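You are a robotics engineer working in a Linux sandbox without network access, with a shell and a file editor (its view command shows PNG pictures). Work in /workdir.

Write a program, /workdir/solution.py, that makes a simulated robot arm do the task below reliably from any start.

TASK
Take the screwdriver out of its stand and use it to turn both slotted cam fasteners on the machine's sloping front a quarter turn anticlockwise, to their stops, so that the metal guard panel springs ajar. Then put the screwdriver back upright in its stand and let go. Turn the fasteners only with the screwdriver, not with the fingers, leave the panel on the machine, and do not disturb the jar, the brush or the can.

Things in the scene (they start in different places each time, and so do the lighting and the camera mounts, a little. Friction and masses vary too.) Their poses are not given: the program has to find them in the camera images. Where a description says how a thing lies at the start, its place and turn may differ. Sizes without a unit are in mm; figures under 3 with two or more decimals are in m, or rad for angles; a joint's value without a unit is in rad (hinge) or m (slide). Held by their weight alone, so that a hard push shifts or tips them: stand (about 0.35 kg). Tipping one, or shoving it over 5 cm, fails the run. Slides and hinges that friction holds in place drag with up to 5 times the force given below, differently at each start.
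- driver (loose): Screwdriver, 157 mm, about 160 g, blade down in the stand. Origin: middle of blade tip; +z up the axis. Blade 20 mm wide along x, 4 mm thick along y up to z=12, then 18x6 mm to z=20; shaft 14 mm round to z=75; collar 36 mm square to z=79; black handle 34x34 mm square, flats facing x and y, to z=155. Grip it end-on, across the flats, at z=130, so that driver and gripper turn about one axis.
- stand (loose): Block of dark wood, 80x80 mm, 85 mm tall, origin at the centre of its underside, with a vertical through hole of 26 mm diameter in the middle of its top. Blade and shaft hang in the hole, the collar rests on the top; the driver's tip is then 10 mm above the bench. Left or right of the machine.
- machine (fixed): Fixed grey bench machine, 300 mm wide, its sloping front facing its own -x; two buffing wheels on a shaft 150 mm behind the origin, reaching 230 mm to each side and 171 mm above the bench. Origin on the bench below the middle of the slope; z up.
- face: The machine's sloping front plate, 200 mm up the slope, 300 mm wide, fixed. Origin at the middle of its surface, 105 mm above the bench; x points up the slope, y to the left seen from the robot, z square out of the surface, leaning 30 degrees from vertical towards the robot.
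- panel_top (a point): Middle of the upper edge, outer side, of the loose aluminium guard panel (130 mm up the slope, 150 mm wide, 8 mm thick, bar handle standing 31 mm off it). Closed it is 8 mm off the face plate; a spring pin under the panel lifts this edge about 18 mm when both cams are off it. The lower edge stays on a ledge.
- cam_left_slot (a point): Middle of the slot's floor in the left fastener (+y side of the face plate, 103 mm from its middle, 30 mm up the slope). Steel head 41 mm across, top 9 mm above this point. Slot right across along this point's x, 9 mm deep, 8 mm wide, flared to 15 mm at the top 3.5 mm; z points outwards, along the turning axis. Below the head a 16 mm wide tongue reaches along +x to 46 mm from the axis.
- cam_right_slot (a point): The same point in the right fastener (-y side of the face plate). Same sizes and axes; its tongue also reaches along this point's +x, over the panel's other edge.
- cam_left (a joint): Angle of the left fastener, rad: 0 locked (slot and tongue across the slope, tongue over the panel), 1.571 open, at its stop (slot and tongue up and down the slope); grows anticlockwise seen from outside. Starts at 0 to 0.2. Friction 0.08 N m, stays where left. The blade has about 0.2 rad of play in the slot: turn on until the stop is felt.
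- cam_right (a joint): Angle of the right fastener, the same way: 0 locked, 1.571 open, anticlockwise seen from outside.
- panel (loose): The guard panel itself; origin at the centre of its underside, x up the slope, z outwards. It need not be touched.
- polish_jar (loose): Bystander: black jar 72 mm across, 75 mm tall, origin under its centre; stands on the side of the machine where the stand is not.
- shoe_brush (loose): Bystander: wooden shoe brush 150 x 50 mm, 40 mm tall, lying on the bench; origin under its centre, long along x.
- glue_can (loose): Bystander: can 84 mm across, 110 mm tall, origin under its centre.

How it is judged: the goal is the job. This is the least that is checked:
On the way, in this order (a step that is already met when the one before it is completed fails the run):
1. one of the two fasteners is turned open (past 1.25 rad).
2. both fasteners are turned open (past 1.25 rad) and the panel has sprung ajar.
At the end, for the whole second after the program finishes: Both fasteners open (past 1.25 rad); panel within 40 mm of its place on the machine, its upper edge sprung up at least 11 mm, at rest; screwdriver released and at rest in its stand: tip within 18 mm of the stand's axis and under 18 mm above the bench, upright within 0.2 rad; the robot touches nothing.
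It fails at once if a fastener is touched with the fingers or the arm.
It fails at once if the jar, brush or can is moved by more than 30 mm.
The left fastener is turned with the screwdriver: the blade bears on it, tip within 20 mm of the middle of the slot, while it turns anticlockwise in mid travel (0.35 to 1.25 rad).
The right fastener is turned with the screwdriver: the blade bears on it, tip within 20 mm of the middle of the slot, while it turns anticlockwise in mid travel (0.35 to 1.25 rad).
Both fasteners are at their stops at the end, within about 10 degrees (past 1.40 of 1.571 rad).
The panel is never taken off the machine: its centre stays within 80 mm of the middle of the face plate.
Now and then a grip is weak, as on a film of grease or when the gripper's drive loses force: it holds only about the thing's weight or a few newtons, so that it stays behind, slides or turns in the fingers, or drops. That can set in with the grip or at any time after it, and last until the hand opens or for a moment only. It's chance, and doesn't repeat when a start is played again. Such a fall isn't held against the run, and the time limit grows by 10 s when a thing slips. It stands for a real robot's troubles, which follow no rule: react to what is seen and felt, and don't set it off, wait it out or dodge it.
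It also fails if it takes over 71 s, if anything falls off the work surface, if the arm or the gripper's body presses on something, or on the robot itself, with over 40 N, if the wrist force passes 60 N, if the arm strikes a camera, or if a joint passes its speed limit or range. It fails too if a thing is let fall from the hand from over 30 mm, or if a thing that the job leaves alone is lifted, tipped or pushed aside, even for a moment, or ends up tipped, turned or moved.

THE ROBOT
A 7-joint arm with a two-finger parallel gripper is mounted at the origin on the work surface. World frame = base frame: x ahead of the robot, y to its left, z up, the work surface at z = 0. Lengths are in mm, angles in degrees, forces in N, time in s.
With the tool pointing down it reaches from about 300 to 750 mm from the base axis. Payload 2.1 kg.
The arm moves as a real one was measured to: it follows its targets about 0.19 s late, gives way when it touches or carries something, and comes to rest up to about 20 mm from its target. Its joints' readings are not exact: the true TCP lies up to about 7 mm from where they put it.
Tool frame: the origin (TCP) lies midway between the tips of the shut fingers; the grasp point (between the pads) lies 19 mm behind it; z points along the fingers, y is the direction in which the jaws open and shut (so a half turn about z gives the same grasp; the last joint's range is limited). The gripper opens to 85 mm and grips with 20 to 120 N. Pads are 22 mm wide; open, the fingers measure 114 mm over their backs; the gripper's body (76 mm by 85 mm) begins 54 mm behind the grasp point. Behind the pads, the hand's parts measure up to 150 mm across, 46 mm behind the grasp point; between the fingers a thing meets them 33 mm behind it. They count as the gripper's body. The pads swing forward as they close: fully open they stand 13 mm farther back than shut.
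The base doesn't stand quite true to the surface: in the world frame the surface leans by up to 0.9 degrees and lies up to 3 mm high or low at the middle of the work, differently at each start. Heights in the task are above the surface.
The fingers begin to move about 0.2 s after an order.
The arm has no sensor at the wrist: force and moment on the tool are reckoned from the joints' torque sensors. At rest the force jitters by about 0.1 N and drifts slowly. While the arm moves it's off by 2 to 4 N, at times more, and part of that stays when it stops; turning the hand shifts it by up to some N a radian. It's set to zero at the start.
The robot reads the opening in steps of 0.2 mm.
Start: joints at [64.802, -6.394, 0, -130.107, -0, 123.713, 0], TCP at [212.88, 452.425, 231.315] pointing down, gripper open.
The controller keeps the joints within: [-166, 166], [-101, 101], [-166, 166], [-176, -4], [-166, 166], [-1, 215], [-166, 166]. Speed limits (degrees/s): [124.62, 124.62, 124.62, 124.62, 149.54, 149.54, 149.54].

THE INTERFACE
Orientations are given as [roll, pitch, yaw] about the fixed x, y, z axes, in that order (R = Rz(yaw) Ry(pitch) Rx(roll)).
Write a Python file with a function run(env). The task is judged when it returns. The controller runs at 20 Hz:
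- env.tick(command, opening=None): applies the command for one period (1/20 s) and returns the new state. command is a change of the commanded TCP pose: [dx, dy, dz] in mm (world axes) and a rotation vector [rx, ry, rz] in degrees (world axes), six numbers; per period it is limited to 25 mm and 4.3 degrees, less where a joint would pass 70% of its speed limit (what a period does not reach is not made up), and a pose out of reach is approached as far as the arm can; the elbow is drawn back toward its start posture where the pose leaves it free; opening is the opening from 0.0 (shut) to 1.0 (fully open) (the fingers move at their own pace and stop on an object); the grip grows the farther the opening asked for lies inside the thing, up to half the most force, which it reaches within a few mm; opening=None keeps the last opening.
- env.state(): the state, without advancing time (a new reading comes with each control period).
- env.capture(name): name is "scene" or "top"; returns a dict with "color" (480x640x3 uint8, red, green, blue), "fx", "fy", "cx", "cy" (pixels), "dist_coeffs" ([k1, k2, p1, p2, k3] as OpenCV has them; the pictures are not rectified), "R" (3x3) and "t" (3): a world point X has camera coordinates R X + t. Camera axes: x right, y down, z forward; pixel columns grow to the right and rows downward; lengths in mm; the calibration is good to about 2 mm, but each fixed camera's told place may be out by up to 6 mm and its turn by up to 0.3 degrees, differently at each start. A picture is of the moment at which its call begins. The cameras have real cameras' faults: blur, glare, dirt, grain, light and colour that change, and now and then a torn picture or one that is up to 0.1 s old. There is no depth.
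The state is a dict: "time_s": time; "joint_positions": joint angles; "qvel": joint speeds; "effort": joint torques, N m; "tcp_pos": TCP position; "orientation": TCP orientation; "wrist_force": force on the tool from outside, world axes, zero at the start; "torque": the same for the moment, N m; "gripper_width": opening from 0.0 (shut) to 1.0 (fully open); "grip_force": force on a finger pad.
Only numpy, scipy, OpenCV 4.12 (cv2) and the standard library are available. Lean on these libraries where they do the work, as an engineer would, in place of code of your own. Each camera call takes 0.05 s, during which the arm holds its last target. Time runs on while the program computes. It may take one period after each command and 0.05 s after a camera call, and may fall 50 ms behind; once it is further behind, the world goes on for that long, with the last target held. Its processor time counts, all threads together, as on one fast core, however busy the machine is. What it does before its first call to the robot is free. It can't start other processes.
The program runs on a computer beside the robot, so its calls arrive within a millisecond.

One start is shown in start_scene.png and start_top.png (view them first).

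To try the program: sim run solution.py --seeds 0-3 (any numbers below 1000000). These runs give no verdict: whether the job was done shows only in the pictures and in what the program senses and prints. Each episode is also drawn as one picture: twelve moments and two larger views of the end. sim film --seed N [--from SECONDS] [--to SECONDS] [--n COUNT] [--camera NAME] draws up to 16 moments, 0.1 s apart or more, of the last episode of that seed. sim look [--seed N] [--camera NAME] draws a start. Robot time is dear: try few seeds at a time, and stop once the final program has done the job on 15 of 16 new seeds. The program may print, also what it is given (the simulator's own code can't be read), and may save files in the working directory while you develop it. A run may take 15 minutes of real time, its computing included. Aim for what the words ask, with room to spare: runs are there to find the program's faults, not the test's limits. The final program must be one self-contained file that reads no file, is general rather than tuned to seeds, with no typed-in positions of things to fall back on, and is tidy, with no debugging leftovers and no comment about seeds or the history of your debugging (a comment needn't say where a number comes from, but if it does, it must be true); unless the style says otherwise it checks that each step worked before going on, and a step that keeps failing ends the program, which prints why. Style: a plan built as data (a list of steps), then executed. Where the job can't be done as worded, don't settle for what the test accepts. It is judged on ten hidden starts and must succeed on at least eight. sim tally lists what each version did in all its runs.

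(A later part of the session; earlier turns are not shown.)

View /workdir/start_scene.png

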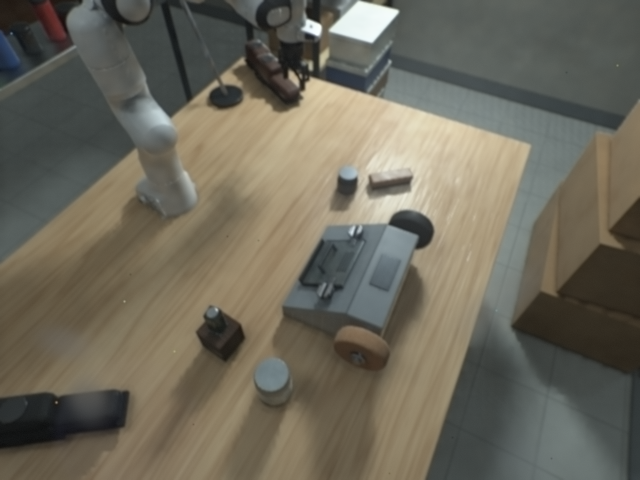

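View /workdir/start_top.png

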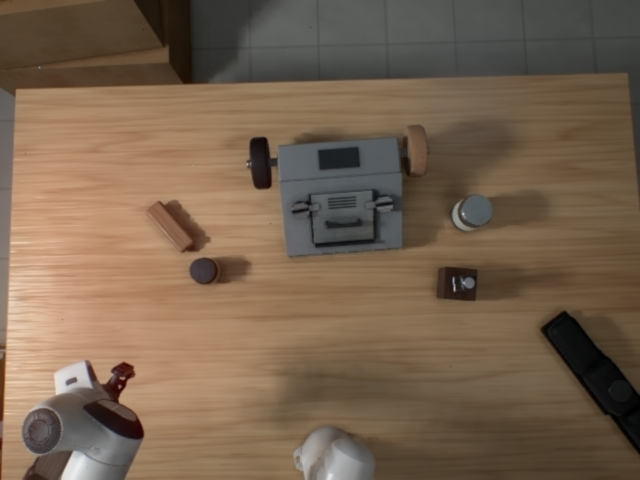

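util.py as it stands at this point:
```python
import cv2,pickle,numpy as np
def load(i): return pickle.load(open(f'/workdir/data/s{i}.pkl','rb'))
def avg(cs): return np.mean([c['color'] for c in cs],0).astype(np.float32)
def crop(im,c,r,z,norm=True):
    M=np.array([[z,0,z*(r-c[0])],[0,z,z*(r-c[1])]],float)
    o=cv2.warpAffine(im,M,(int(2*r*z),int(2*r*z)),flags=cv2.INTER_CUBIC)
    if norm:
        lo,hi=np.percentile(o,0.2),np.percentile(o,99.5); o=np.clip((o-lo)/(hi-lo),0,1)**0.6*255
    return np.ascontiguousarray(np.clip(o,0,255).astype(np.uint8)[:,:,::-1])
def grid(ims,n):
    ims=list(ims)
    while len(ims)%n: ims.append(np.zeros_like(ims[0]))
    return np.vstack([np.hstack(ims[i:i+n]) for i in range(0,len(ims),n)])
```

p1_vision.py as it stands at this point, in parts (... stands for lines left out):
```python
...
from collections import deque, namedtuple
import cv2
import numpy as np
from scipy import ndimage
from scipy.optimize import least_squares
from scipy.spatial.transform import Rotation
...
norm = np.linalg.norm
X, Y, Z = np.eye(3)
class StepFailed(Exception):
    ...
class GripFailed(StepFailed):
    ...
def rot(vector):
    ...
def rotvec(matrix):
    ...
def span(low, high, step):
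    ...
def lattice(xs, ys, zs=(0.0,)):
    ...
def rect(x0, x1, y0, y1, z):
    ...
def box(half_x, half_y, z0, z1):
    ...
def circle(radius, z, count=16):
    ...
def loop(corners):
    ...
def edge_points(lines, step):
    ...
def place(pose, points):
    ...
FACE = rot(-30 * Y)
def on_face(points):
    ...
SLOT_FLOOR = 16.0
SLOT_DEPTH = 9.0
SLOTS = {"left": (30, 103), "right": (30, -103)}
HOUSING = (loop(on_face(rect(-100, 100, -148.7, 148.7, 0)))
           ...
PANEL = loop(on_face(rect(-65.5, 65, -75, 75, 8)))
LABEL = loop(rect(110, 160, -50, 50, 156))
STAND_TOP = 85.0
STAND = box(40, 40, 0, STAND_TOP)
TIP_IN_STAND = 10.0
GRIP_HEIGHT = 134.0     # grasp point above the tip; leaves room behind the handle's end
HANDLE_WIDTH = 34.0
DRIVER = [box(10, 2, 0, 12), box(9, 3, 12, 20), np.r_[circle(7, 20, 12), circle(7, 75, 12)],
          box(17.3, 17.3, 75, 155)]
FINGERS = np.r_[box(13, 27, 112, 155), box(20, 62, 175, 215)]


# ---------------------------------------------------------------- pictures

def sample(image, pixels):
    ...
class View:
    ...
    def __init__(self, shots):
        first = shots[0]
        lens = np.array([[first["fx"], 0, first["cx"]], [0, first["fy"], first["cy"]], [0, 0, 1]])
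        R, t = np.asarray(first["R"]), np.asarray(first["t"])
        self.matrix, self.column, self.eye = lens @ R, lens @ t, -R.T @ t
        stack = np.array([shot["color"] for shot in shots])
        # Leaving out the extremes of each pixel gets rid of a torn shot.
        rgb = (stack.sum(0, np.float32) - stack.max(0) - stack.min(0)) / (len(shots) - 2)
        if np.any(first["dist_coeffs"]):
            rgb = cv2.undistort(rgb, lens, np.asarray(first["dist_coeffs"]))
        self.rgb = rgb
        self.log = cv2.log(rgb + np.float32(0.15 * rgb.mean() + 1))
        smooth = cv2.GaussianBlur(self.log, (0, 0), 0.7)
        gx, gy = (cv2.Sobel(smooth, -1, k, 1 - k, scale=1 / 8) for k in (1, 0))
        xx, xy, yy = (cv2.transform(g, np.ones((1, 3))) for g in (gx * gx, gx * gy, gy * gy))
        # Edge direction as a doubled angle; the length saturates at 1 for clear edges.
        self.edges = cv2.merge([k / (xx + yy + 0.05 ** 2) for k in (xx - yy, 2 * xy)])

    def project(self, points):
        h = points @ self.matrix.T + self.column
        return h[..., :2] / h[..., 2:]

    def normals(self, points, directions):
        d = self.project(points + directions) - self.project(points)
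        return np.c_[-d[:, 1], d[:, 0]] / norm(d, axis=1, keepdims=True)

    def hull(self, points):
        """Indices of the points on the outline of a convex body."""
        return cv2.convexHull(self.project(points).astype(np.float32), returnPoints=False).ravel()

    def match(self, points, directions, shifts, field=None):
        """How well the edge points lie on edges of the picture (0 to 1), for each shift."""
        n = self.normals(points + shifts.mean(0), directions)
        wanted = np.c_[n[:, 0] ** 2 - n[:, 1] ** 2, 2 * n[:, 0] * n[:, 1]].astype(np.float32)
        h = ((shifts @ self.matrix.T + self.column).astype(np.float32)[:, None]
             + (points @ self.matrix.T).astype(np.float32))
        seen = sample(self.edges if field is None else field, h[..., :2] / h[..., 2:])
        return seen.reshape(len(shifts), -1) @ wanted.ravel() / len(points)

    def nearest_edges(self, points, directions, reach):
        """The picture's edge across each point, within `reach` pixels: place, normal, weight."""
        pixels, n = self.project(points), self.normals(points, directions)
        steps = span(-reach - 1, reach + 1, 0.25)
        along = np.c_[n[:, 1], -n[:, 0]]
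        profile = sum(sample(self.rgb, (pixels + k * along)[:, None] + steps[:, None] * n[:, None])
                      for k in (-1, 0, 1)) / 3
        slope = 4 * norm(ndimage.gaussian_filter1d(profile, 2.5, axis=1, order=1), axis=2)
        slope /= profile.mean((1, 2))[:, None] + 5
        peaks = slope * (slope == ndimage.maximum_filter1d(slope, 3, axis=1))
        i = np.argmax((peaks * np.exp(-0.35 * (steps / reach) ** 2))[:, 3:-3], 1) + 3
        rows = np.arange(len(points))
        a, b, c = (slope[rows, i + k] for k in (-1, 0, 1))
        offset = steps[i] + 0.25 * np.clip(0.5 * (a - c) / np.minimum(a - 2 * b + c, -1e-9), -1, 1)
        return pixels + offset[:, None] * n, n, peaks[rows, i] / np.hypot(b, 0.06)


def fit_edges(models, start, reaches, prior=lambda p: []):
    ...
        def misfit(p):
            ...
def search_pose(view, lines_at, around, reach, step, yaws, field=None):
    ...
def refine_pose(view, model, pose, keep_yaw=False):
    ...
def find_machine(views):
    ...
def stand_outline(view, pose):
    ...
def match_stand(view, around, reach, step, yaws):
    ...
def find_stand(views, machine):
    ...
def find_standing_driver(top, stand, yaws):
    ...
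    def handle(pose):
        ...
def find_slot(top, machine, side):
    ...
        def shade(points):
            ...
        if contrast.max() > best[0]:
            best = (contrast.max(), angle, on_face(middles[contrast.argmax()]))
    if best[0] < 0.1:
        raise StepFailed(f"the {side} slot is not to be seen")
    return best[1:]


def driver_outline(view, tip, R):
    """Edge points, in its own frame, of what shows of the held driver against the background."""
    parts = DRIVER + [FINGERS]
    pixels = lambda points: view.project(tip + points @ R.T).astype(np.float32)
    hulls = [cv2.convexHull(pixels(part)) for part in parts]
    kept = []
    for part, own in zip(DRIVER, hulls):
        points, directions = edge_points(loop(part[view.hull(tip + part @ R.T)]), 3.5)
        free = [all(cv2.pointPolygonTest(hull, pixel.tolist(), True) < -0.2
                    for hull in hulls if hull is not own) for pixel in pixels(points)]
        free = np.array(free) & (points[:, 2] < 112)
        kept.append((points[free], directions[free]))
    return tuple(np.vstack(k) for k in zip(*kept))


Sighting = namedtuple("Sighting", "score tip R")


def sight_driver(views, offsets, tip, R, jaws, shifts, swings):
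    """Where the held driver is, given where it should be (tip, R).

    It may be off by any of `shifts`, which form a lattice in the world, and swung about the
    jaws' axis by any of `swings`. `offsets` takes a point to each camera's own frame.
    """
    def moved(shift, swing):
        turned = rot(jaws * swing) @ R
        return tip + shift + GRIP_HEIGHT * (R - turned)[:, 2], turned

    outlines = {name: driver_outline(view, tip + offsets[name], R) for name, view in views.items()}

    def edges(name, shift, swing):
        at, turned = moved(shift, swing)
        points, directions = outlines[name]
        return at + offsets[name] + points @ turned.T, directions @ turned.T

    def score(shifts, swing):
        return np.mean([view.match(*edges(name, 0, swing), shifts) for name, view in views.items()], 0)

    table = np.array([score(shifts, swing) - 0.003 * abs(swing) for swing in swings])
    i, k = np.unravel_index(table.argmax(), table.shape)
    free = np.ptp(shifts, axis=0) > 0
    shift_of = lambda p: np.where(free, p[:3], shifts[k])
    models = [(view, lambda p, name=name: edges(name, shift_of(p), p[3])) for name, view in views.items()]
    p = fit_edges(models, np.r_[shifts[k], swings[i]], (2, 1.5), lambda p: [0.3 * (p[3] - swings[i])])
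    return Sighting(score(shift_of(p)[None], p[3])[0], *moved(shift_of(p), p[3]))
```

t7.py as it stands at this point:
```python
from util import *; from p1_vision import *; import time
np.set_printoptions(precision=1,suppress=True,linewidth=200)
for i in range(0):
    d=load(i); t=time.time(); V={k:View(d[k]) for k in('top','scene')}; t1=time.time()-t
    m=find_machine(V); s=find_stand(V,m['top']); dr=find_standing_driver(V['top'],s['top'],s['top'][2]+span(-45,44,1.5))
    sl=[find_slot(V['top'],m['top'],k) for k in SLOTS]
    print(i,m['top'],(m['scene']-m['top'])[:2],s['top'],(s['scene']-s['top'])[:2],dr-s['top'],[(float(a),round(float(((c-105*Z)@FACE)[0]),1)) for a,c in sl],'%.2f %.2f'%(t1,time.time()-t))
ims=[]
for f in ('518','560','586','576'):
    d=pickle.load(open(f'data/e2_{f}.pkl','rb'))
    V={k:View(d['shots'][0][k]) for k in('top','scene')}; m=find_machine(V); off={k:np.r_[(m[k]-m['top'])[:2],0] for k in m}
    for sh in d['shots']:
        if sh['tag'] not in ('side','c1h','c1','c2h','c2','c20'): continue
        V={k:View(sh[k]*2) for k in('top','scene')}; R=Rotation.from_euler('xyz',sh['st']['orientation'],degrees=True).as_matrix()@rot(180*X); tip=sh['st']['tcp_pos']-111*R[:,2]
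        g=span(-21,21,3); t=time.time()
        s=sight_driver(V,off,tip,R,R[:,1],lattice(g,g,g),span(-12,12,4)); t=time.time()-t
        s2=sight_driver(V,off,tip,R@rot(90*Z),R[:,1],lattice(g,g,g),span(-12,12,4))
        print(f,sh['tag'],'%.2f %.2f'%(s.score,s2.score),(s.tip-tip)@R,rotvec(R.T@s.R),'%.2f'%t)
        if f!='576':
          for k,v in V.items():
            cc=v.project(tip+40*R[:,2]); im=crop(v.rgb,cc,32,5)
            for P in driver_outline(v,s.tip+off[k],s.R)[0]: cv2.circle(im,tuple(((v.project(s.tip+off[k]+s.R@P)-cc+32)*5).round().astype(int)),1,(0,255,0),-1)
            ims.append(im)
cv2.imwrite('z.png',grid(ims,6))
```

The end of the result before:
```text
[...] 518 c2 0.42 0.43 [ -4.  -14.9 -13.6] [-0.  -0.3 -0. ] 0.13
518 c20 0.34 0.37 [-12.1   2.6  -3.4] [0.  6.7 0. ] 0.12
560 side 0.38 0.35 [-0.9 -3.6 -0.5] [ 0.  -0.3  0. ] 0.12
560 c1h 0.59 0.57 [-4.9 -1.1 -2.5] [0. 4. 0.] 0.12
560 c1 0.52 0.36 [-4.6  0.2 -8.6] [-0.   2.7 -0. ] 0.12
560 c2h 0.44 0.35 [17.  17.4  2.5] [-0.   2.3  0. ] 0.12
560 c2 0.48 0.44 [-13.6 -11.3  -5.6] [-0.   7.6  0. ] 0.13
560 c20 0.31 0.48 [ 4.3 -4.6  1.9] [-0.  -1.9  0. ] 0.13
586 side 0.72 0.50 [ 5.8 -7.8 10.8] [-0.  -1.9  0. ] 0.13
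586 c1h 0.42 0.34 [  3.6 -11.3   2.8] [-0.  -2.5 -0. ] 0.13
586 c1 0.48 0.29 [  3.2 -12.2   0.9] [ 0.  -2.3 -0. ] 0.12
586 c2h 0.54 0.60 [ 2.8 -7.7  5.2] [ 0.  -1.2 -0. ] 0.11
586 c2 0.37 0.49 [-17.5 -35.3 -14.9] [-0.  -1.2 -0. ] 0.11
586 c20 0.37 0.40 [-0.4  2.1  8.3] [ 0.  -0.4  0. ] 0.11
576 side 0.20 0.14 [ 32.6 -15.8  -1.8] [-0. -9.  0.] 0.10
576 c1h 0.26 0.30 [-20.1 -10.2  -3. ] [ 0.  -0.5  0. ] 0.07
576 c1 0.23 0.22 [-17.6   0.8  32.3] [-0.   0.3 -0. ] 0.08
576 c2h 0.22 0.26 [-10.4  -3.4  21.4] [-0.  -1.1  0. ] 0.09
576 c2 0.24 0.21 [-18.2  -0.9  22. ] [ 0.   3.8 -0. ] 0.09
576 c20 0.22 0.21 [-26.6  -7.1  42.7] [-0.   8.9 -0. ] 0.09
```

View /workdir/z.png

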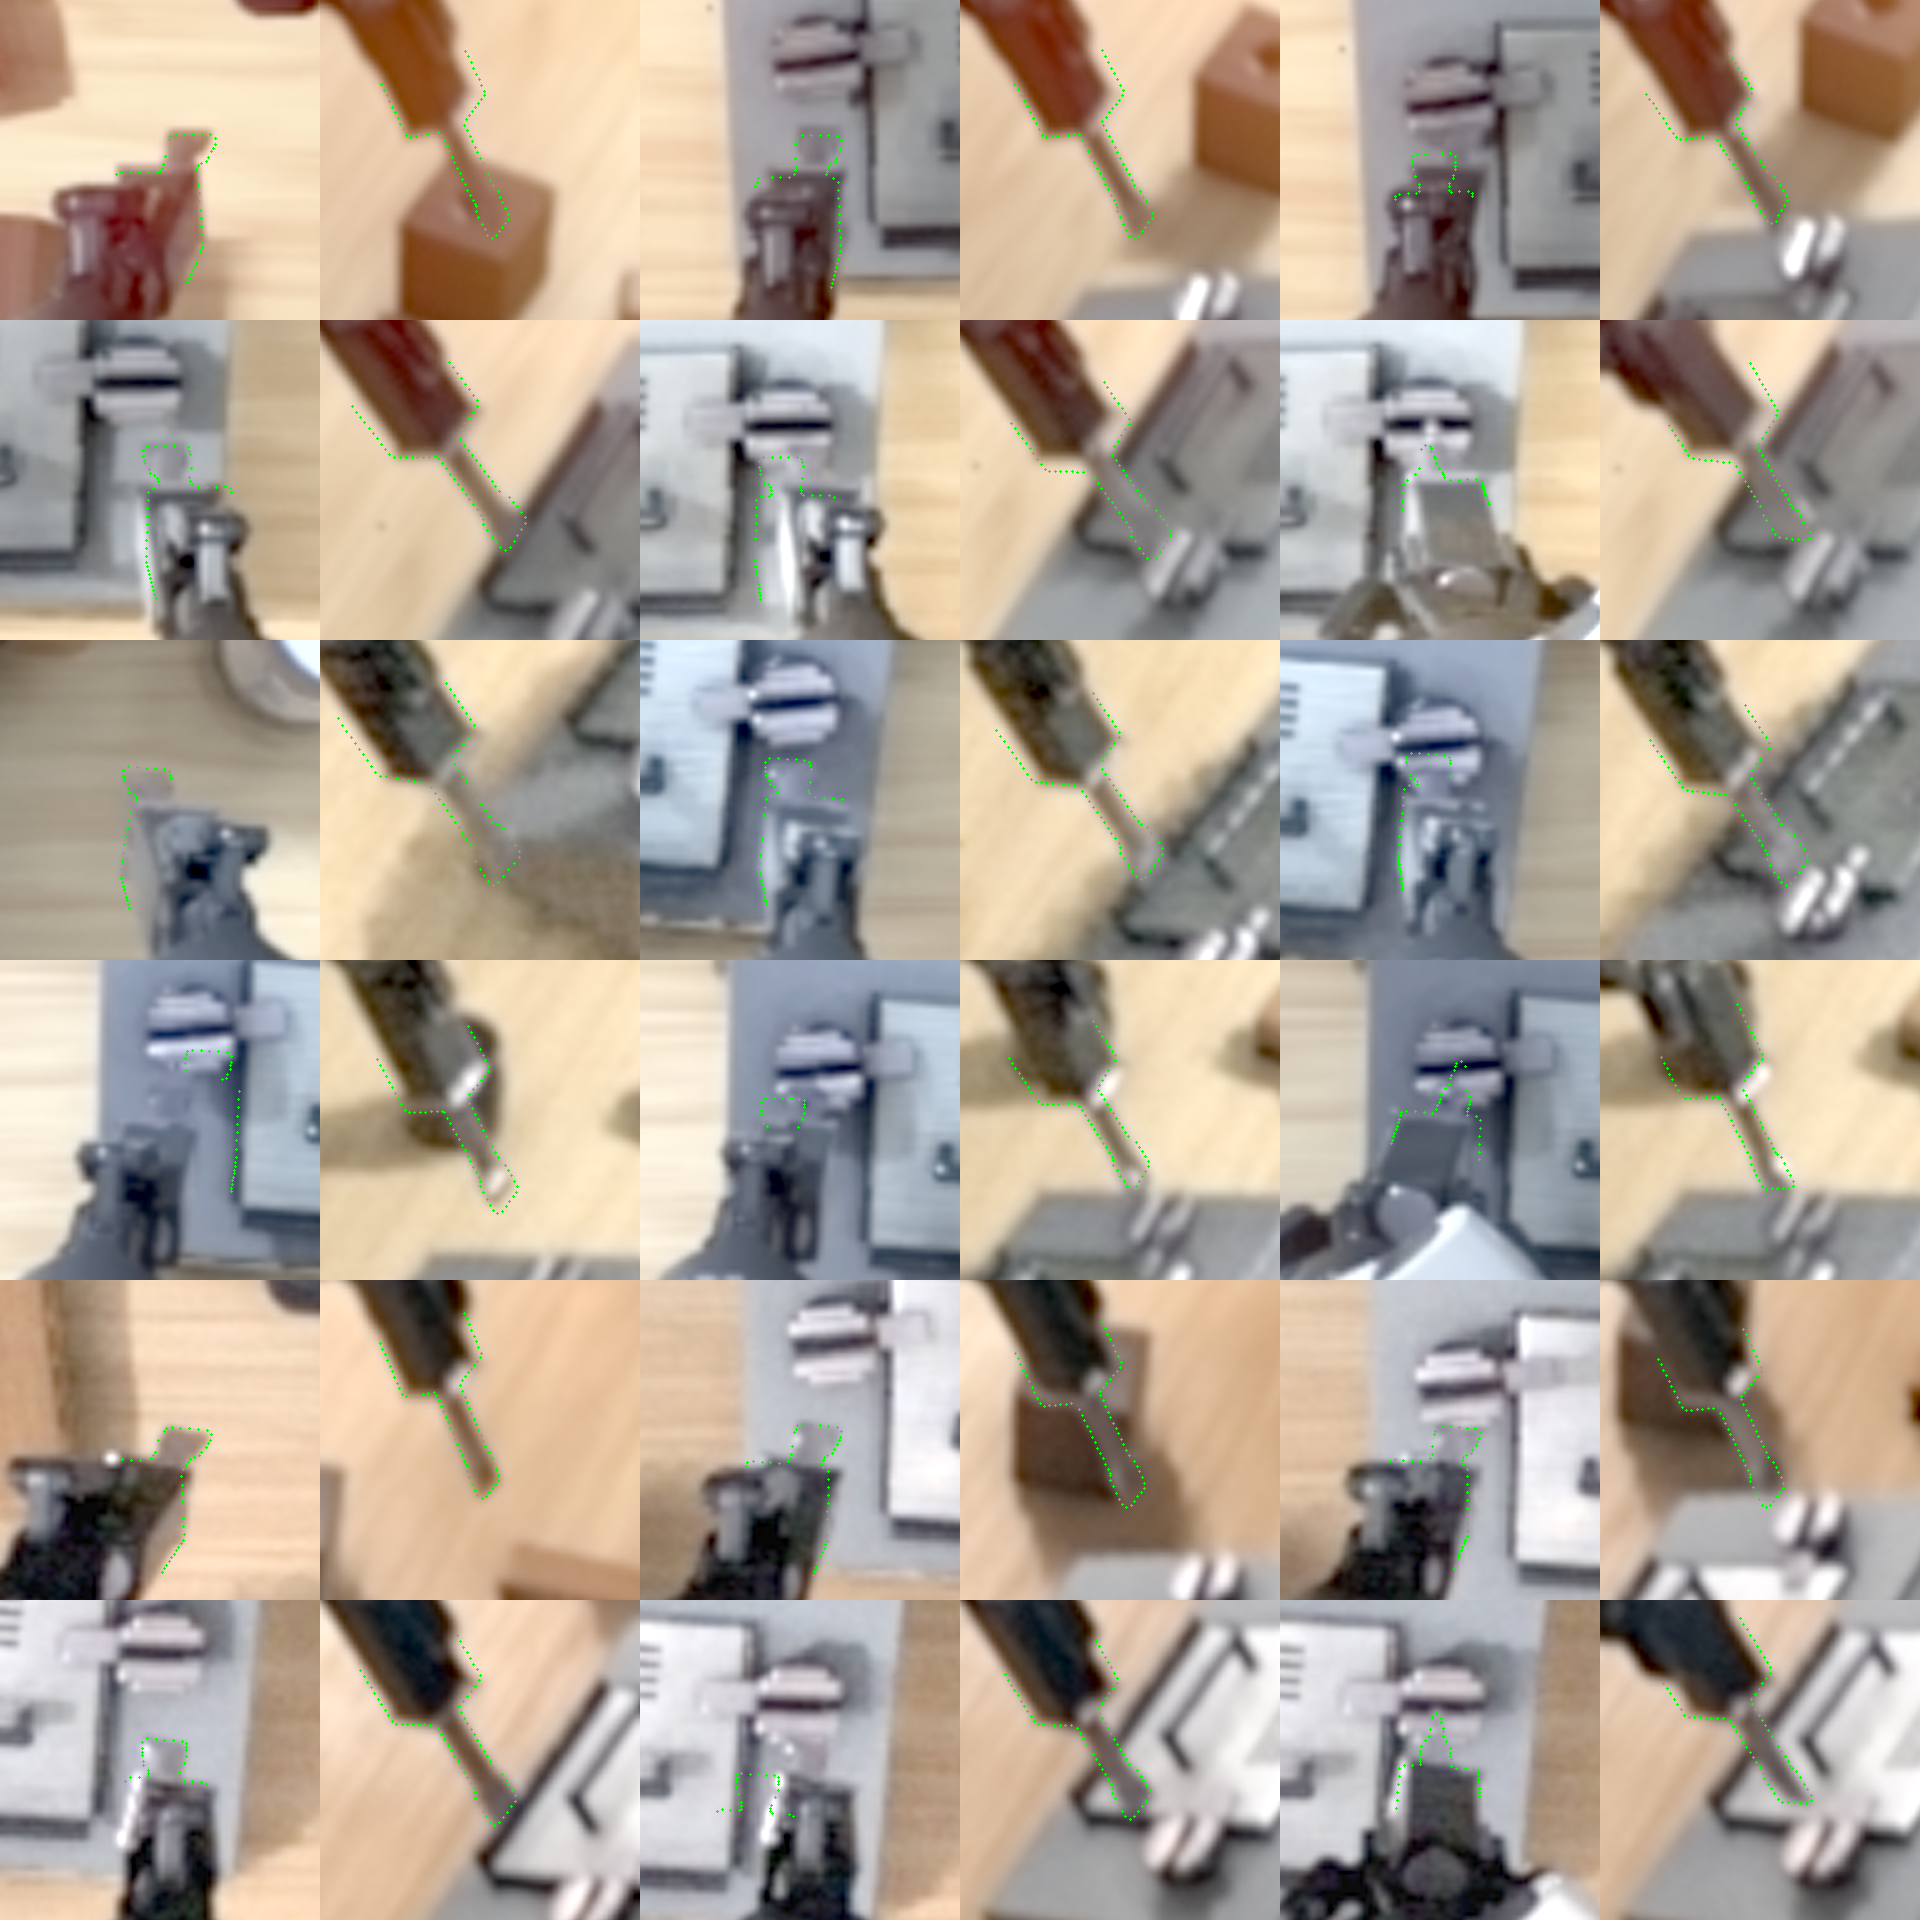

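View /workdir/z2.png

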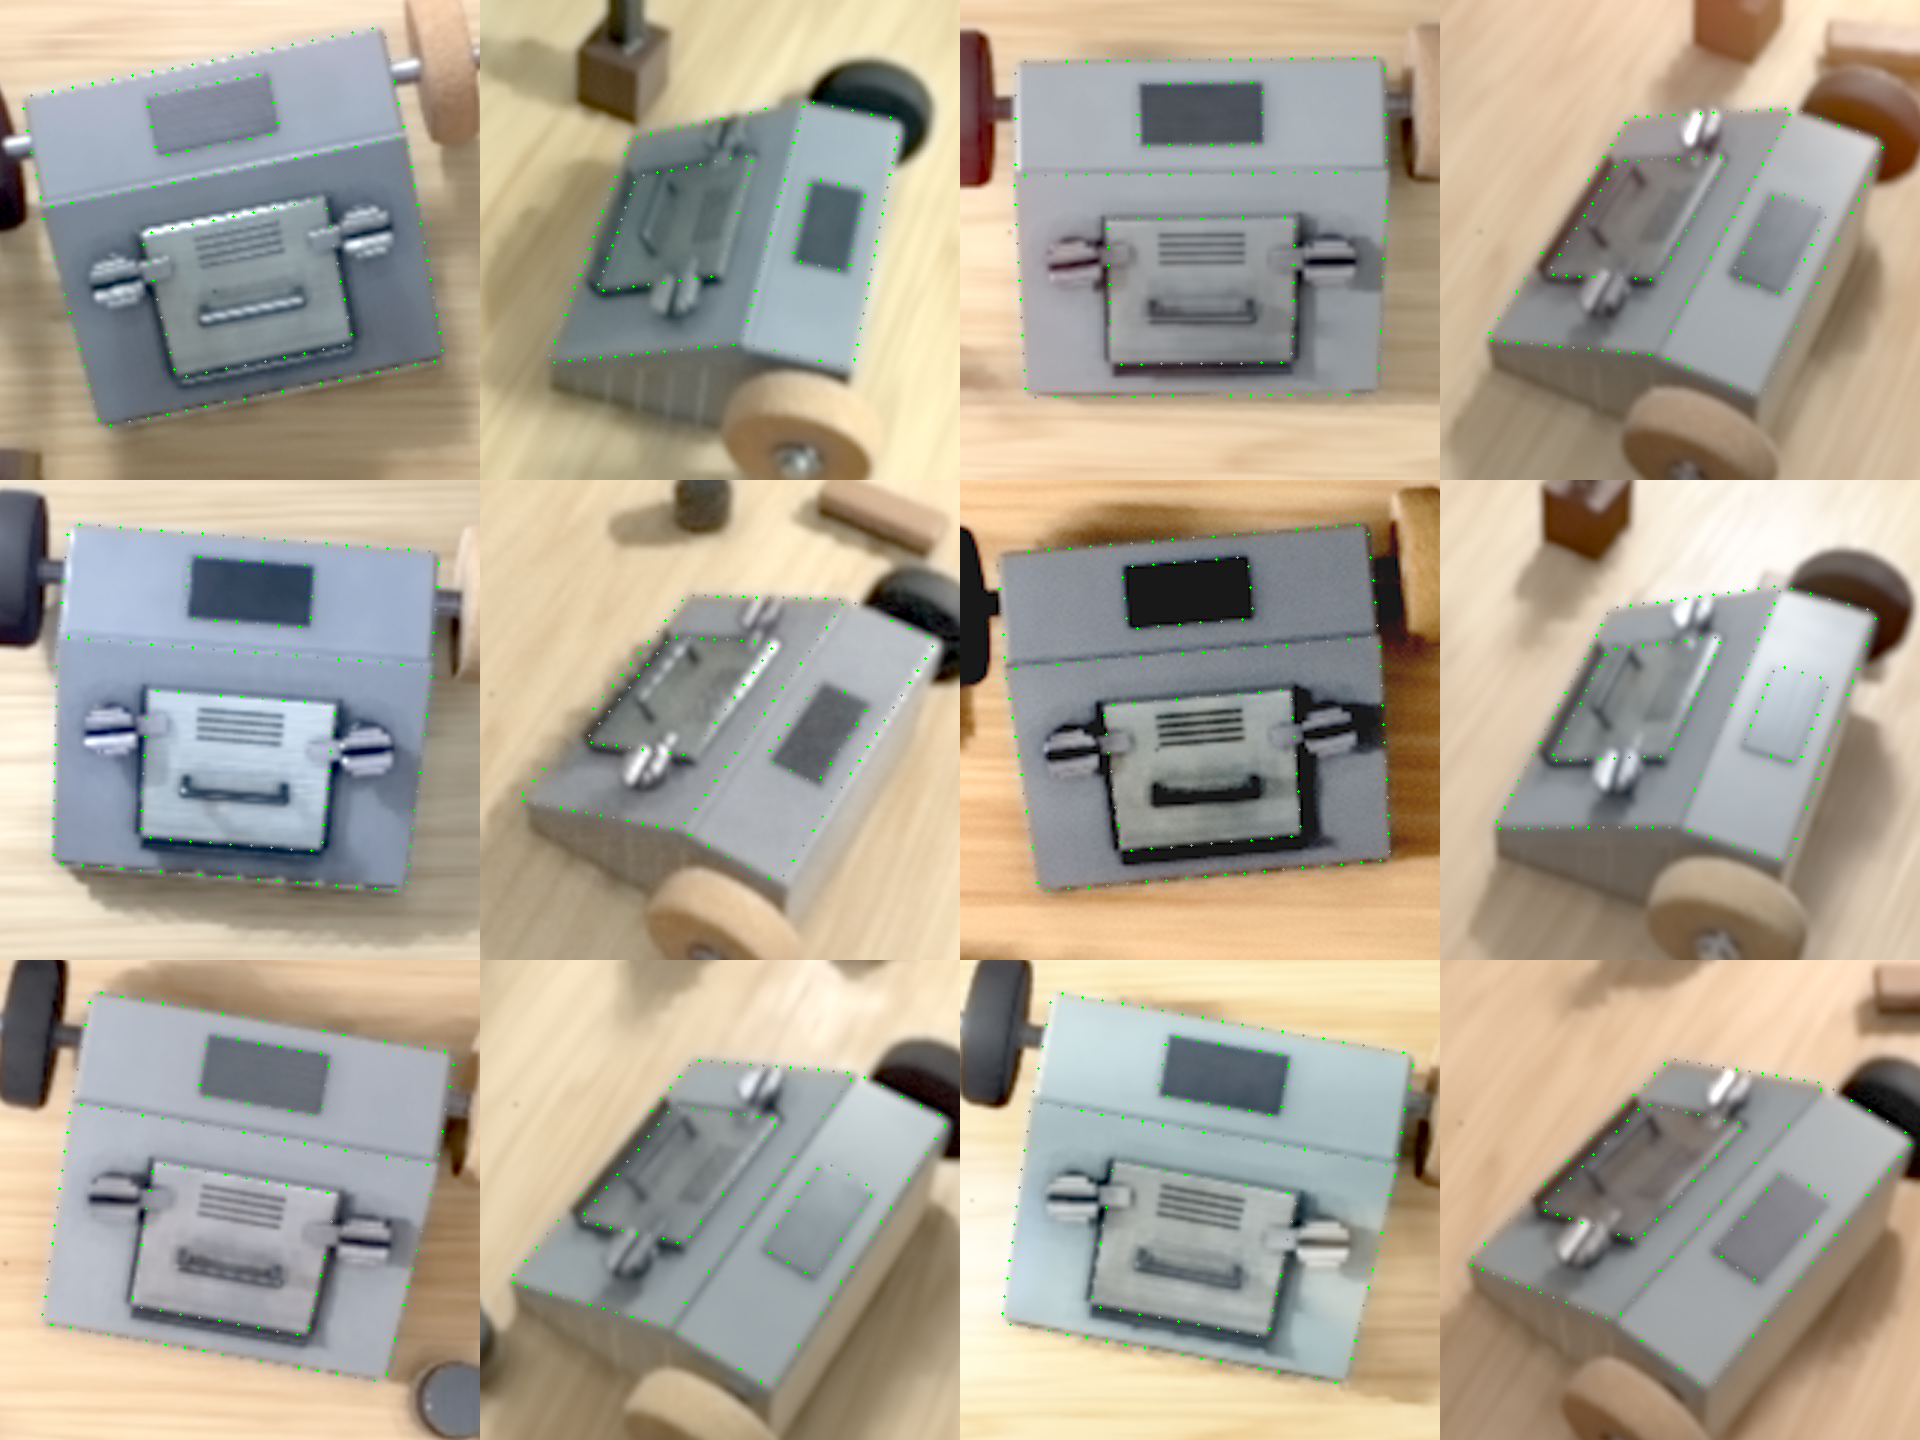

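```bash
cd /workdir; python3 - <<'E'
s=open('p1_vision.py').read()
s=s.replace('''DRIVER = [box(10, 2, 0, 12), box(9, 3, 12, 20), np.r_[circle(7, 20, 12), circle(7, 75, 12)],
          box(17.3, 17.3, 75, 155)]''','''DRIVER = [box(10, 2, 0, 12), box(9, 3, 12, 20), np.r_[circle(7, 20, 12), circle(7, 75, 12)],
          box(17, 17, 75, 79), np.r_[box(17, 13, 79, 155), box(13, 17, 79, 155)]]''')
s=s.replace('''        self.edges = cv2.merge([k / (xx + yy + 0.05 ** 2) for k in (xx - yy, 2 * xy)])
''','''        self.edges = cv2.merge([k / (xx + yy + 0.05 ** 2) for k in (xx - yy, 2 * xy)])
        # The bench is bright and orange: this field points from anything on it towards the wood.
        wood = cv2.GaussianBlur(rgb[..., 0] - 0.5 * rgb[..., 2], (0, 0), 0.6)
        level = cv2.blur(rgb[..., 0], (21, 21)) + 2
        gx, gy = (cv2.Sobel(wood, -1, k, 1 - k, scale=1 / 8) / level for k in (1, 0))
        self.to_wood = cv2.merge([g / (cv2.magnitude(gx, gy) + 0.04) for g in (gx, gy)])
''')
a=s.index('    def match(');b=s.index('    def nearest_edges')
s=s[:a]+'''    def match(self, points, directions, shifts, field=None):
        """How well the edge points lie on edges of the picture (0 to 1), for each shift."""
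        n = self.normals(points + shifts.mean(0), directions)
        wanted = np.c_[n[:, 0] ** 2 - n[:, 1] ** 2, 2 * n[:, 0] * n[:, 1]]
        return self.agreement(self.edges if field is None else field, points, wanted, shifts)

    def match_outline(self, points, directions, shifts):
        """The same for an outline from `hull` that has the bench outside it."""
        outwards = -self.normals(points + shifts.mean(0), directions)
        return self.agreement(self.to_wood, points, outwards, shifts)

    def agreement(self, field, points, wanted, shifts):
        h = ((shifts @ self.matrix.T + self.column).astype(np.float32)[:, None]
             + (points @ self.matrix.T).astype(np.float32))
        seen = sample(field, h[..., :2] / h[..., 2:]).reshape(len(shifts), -1)
        return seen @ wanted.ravel().astype(np.float32) / len(points)

'''+s[b:]
a=s.index('def driver_outline')
s=s[:a]+'''def driver_outline(view, tip, R):
    """Edge points, in its own frame, of what shows of the held driver against the background."""
    pixels = lambda points: view.project(tip + points @ R.T).astype(np.float32)
    hulls = [cv2.convexHull(pixels(part)) for part in DRIVER + [FINGERS]]
    kept = []
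    for part, own in zip(DRIVER, hulls):
        points, directions = edge_points(loop(part[view.hull(tip + part @ R.T)]), 1)
        # Even spacing in the picture, twice as close on the blade.
        steps = norm(pixels(points + directions) - pixels(points), axis=1)
        counts = np.floor(np.cumsum(steps * np.where(points[:, 2] < 20, 2, 1)))
        chosen = (np.diff(counts, prepend=0) > 0) & (points[:, 2] < 112)
        points, directions = points[chosen], directions[chosen]
        free = [all(cv2.pointPolygonTest(hull, pixel.tolist(), True) < -0.2
                    for hull in hulls if hull is not own) for pixel in pixels(points)]
        kept.append((points[free], directions[free]))
    return tuple(np.vstack(k) for k in zip(*kept))


Sighting = namedtuple("Sighting", "score tip swing")


def sight_driver(view, tip, R, jaws, reach, swings):
    """Find the held driver about (tip, R): shifted across the view, swung about the jaws' axis."""
    across = np.linalg.svd((tip - view.eye)[None])[2][1:]
    points, directions = driver_outline(view, tip, R)

    def search(around, reach, step, swings):
        steps = span(-reach, reach, step)
        tips = around + lattice(steps, steps)[:, :2] @ across
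        found = []
        for swing in swings:
            turned = rot(jaws * swing) @ R
            scores = view.match_outline(points @ turned.T, directions @ turned.T, tips)
            found.append(Sighting(scores.max(), tips[scores.argmax()], swing))
        return max(found, key=lambda s: s.score - 0.002 * abs(s.swing))

    rough = search(tip, reach, 1.5, swings)
    return search(rough.tip, 3, 0.3, rough.swing + span(-2, 2, 0.5))

'''
open('p1_vision.py','w').write(s)
E
cat > t7.py <<'E'
from util import *; from p1_vision import *; import time
np.set_printoptions(precision=1,suppress=True,linewidth=200)
ims=[]
for f in ('518','560','586','576'):
    d=pickle.load(open(f'data/e2_{f}.pkl','rb'))
    V={k:View(d['shots'][0][k]) for k in('top','scene')}; m=find_machine(V); off={k:np.r_[(m[k]-m['top'])[:2],0] for k in m}
    for sh in d['shots']:
        if sh['tag'] not in ('lift','side','c1h','c1','c2h','c2'): continue
        V={k:View(sh[k]*2) for k in('top','scene')}; R=Rotation.from_euler('xyz',sh['st']['orientation'],degrees=True).as_matrix()@rot(180*X); tip=sh['st']['tcp_pos']-111*R[:,2]
        print(f,sh['tag'],end=' ')
        for k,v in V.items():
            t=time.time(); s=sight_driver(v,tip+off[k],R,R[:,1],27,span(-12,12,3)); t=time.time()-t
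            s2=sight_driver(v,tip+off[k],R@rot(90*Z),R[:,1],27,span(-12,12,3))
            print('| %.2f %.2f'%(s.score,s2.score),(s.tip-tip-off[k])@R,s.swing,'%.2f'%t,end=' ')
            cc=v.project(tip+40*R[:,2]); im=crop(v.rgb,cc,32,5); RR=rot(R[:,1]*s.swing)@R
            for P in driver_outline(v,s.tip,RR)[0]: cv2.circle(im,tuple(((v.project(s.tip+RR@P)-cc+32)*5).round().astype(int)),1,(0,255,0),-1)
            if f!='576' and sh['tag'] in ('lift','side','c1h'): ims.append(im)
        print()
cv2.imwrite('z.png',grid(ims,6))
E
rm z.png; python3 t7.py
```

View /workdir/z.png

```text
518 lift 
Traceback (most recent call last):
  File "/workdir/t7.py", line 12, in <module>
    t=time.time(); s=sight_driver(v,tip+off[k],R,R[:,1],27,span(-12,12,3)); t=time.time()-t
                     ~~~~~~~~~~~~^^^^^^^^^^^^^^^^^^^^^^^^^^^^^^^^^^^^^^^^^
  File "/workdir/p1_vision.py", line 339, in sight_driver
    rough = search(tip, reach, 1.5, swings)
  File "/workdir/p1_vision.py", line 335, in search
    scores = view.match_outline(points @ turned.T, directions @ turned.T, tips)
  File "/workdir/p1_vision.py", line 159, in match_outline
    return self.agreement(self.to_wood, points, outwards, shifts)
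           ~~~~~~~~~~~~~~^^^^^^^^^^^^^^^^^^^^^^^^^^^^^^^^^^^^^^^^
  File "/workdir/p1_vision.py", line 164, in agreement
    seen = sample(field, h[..., :2] / h[..., 2:]).reshape(len(shifts), -1)
           ~~~~~~^^^^^^^^^^^^^^^^^^^^^^^^^^^^^^^^
  File "/workdir/p1_vision.py", line 108, in sample
    return cv2.remap(image, pixels.astype(np.float32), None, cv2.INTER_LINEAR,
           ~~~~~~~~~^^^^^^^^^^^^^^^^^^^^^^^^^^^^^^^^^^^^^^^^^^^^^^^^^^^^^^^^^^
cv2.error: OpenCV(4.12.0) /io/opencv/modules/imgproc/src/imgwarp.cpp:1703: error: (-215:Assertion failed) !_map1.empty() in function 'remap'
```

```text
The path /workdir/z.png does not exist. Please provide a valid path.
```

```bash
cd /workdir; python3 - <<'E'
s=open('p1_vision.py').read()
s=s.replace('''    points, directions = driver_outline(view, tip, R)

''','''    points, directions = driver_outline(view, tip, R)
    if len(points) < 15:
        return Sighting(0.0, tip, 0.0)

''')
open('p1_vision.py','w').write(s)
E
python3 t7.py
```

View /workdir/z.png

```text
518 lift | 0.00 0.37 [0. 0. 0.] 0.0 0.01 | 0.48 0.53 [-5.7 -3.1  0.4] 0.0 0.05 
518 side | 0.65 0.44 [ 6.9 -4.9  0.9] -1.0 0.04 | 0.48 0.49 [  7.5 -12.3   3.4] -3.0 0.06 
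518 c1h | 0.50 0.40 [ 6.7 -3.8  1.3] -2.5 0.04 | 0.62 0.61 [ 5.9 -7.9  2.3] -0.5 0.07 
518 c1 | 0.51 0.43 [ 19.9  26.  -13. ] -1.5 0.04 | 0.61 0.57 [ 5.8 -7.8  2.1] 0.0 0.06 
518 c2h | 0.50 0.44 [  7.5 -21.6  10.9] 2.0 0.04 | 0.49 0.53 [ 2.9 -1.6 -0.8] 0.5 0.06 
518 c2 | 0.48 0.48 [  8.2 -19.6   9.7] 1.5 0.04 | 0.36 0.38 [13.3 -9.7 -0.2] -8.0 0.06 
560 lift | 0.30 0.31 [16.7 -3.1  3.3] 2.0 0.03 | 0.48 0.46 [-16.8   7.1   9.6] 14.0 0.04 
560 side | 0.52 0.40 [  5.5 -19.2   8.7] 1.5 0.05 | 0.49 0.47 [ 2.2 -0.9 -0.4] -2.5 0.08 
560 c1h | 0.55 0.36 [-23.4  12.9  -7.2] 2.5 0.04 | 0.46 0.51 [-3.7 -2.6  7. ] 2.0 0.07 
560 c1 | 0.56 0.46 [-5.4 10.3 -4.6] -6.5 0.03 | 0.42 0.45 [ 17.7 -10.6  -1.9] -14.0 0.07 
560 c2h | 0.48 0.41 [  8.4  25.6 -12. ] -3.0 0.04 | 0.48 0.49 [  3.2 -22.1  25.9] -11.0 0.06 
560 c2 | 0.56 0.53 [ 4.8 11.5 -5.3] -3.5 0.03 | 0.54 0.55 [ 1.1  1.  -2.6] 1.5 0.06 
586 lift | 0.66 0.58 [ 19.6 -14.1  -1.1] -5.5 0.02 | 0.58 0.48 [-1.2  6.2  6.9] 0.0 0.06 
586 side | 0.69 0.55 [  2.7 -11.3   4. ] 0.0 0.06 | 0.66 0.63 [  1.4 -10.4   9.7] 0.0 0.08 
586 c1h | 0.54 0.47 [ 4.1 -9.6  3.7] -1.0 0.06 | 0.38 0.34 [-3.8 -6.1 12.2] 3.5 0.07 
586 c1 | 0.67 0.55 [  4.7 -26.9  10.9] -5.0 0.04 | 0.36 0.36 [-3.  -7.2 11.7] 0.5 0.06 
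586 c2h | 0.47 0.55 [  3.9 -24.6  11.1] 0.0 0.04 | 0.58 0.59 [ 4.2 -3.4  0.3] 0.0 0.07 
586 c2 | 0.60 0.51 [ 16.9 -26.6  12.1] 1.5 0.03 | 0.51 0.50 [ 0.4 -7.5  8.1] 2.0 0.07 
576 lift | 0.00 0.22 [0. 0. 0.] 0.0 0.01 | 0.38 0.34 [ 21.1 -22.8 -16.1] 12.5 0.05 
576 side | 0.58 0.37 [ 23.  -25.7  13.4] -7.5 0.05 | 0.13 0.12 [-4.1 -0.8  3.9] -3.5 0.08 
576 c1h | 0.48 0.49 [-20.4  10.   -4.7] -1.0 0.04 | 0.17 0.17 [ 26.1   2.  -27.1] -7.0 0.09 
576 c1 | 0.53 0.48 [ 21.5  27.8 -11.2] 10.0 0.05 | 0.21 0.17 [14.4 -2.5 -8.8] 11.5 0.12 
576 c2h | 0.42 0.33 [ 18.9  27.3 -14.8] 8.5 0.06 | 0.17 0.16 [ 16.8 -24.1  13.9] 12.5 0.11 
576 c2 | 0.55 0.46 [ 22.1  26.5 -14.5] 4.0 0.04 | 0.12 0.13 [ 15.8 -31.1  24.1] 8.0 0.08
```

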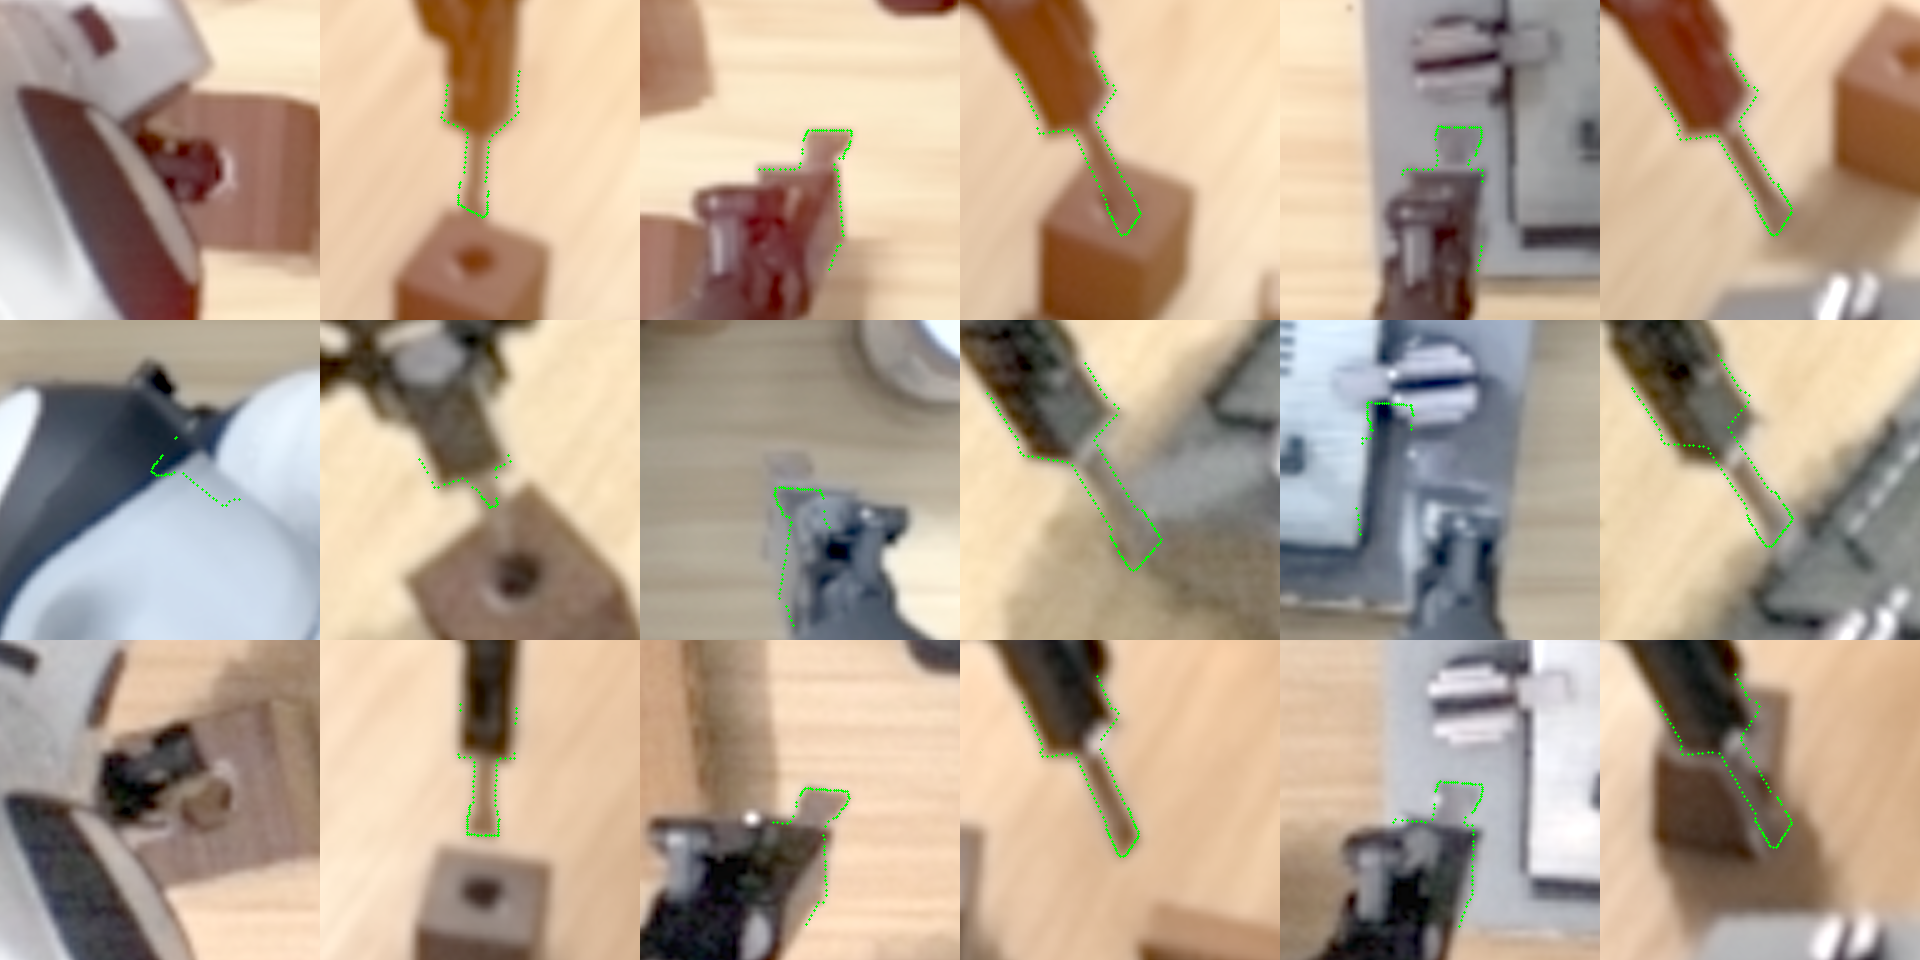

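```bash
cd /workdir; python3 - <<'E'
s=open('p1_vision.py').read()
s=s.replace('''for g in (gx, gy)])
''','''for g in (gx, gy)])
        # 0 on the bench and on wide things, 1 on narrow things in front of it.
        bench = cv2.morphologyEx(wood, cv2.MORPH_CLOSE, np.ones((45, 45), np.uint8))
        self.in_front = np.clip((0.9 - wood / np.maximum(bench, 1)) / 0.25, 0, 1)
''')
open('p1_vision.py','w').write(s)
E
cat > t9.py <<'E'
from util import *; from p1_vision import *
ims=[]
for f in ('518','560','586','576'):
    d=pickle.load(open(f'data/e2_{f}.pkl','rb'))
    for sh in d['shots']:
        if sh['tag'] not in ('lift','side'): continue
        R=Rotation.from_euler('xyz',sh['st']['orientation'],degrees=True).as_matrix()@rot(180*X); tip=sh['st']['tcp_pos']-111*R[:,2]
        for k in ('top','scene'):
            if k=='top' and sh['tag']=='lift': continue
            v=View(sh[k]*2); cc=v.project(tip+40*R[:,2]); ims+=[crop(v.rgb,cc,40,3,False),crop(np.dstack([v.in_front*255]*3),cc,40,3,False)]
cv2.imwrite('z.png',grid(ims,6))
E
python3 t9.py
```

View /workdir/z.png

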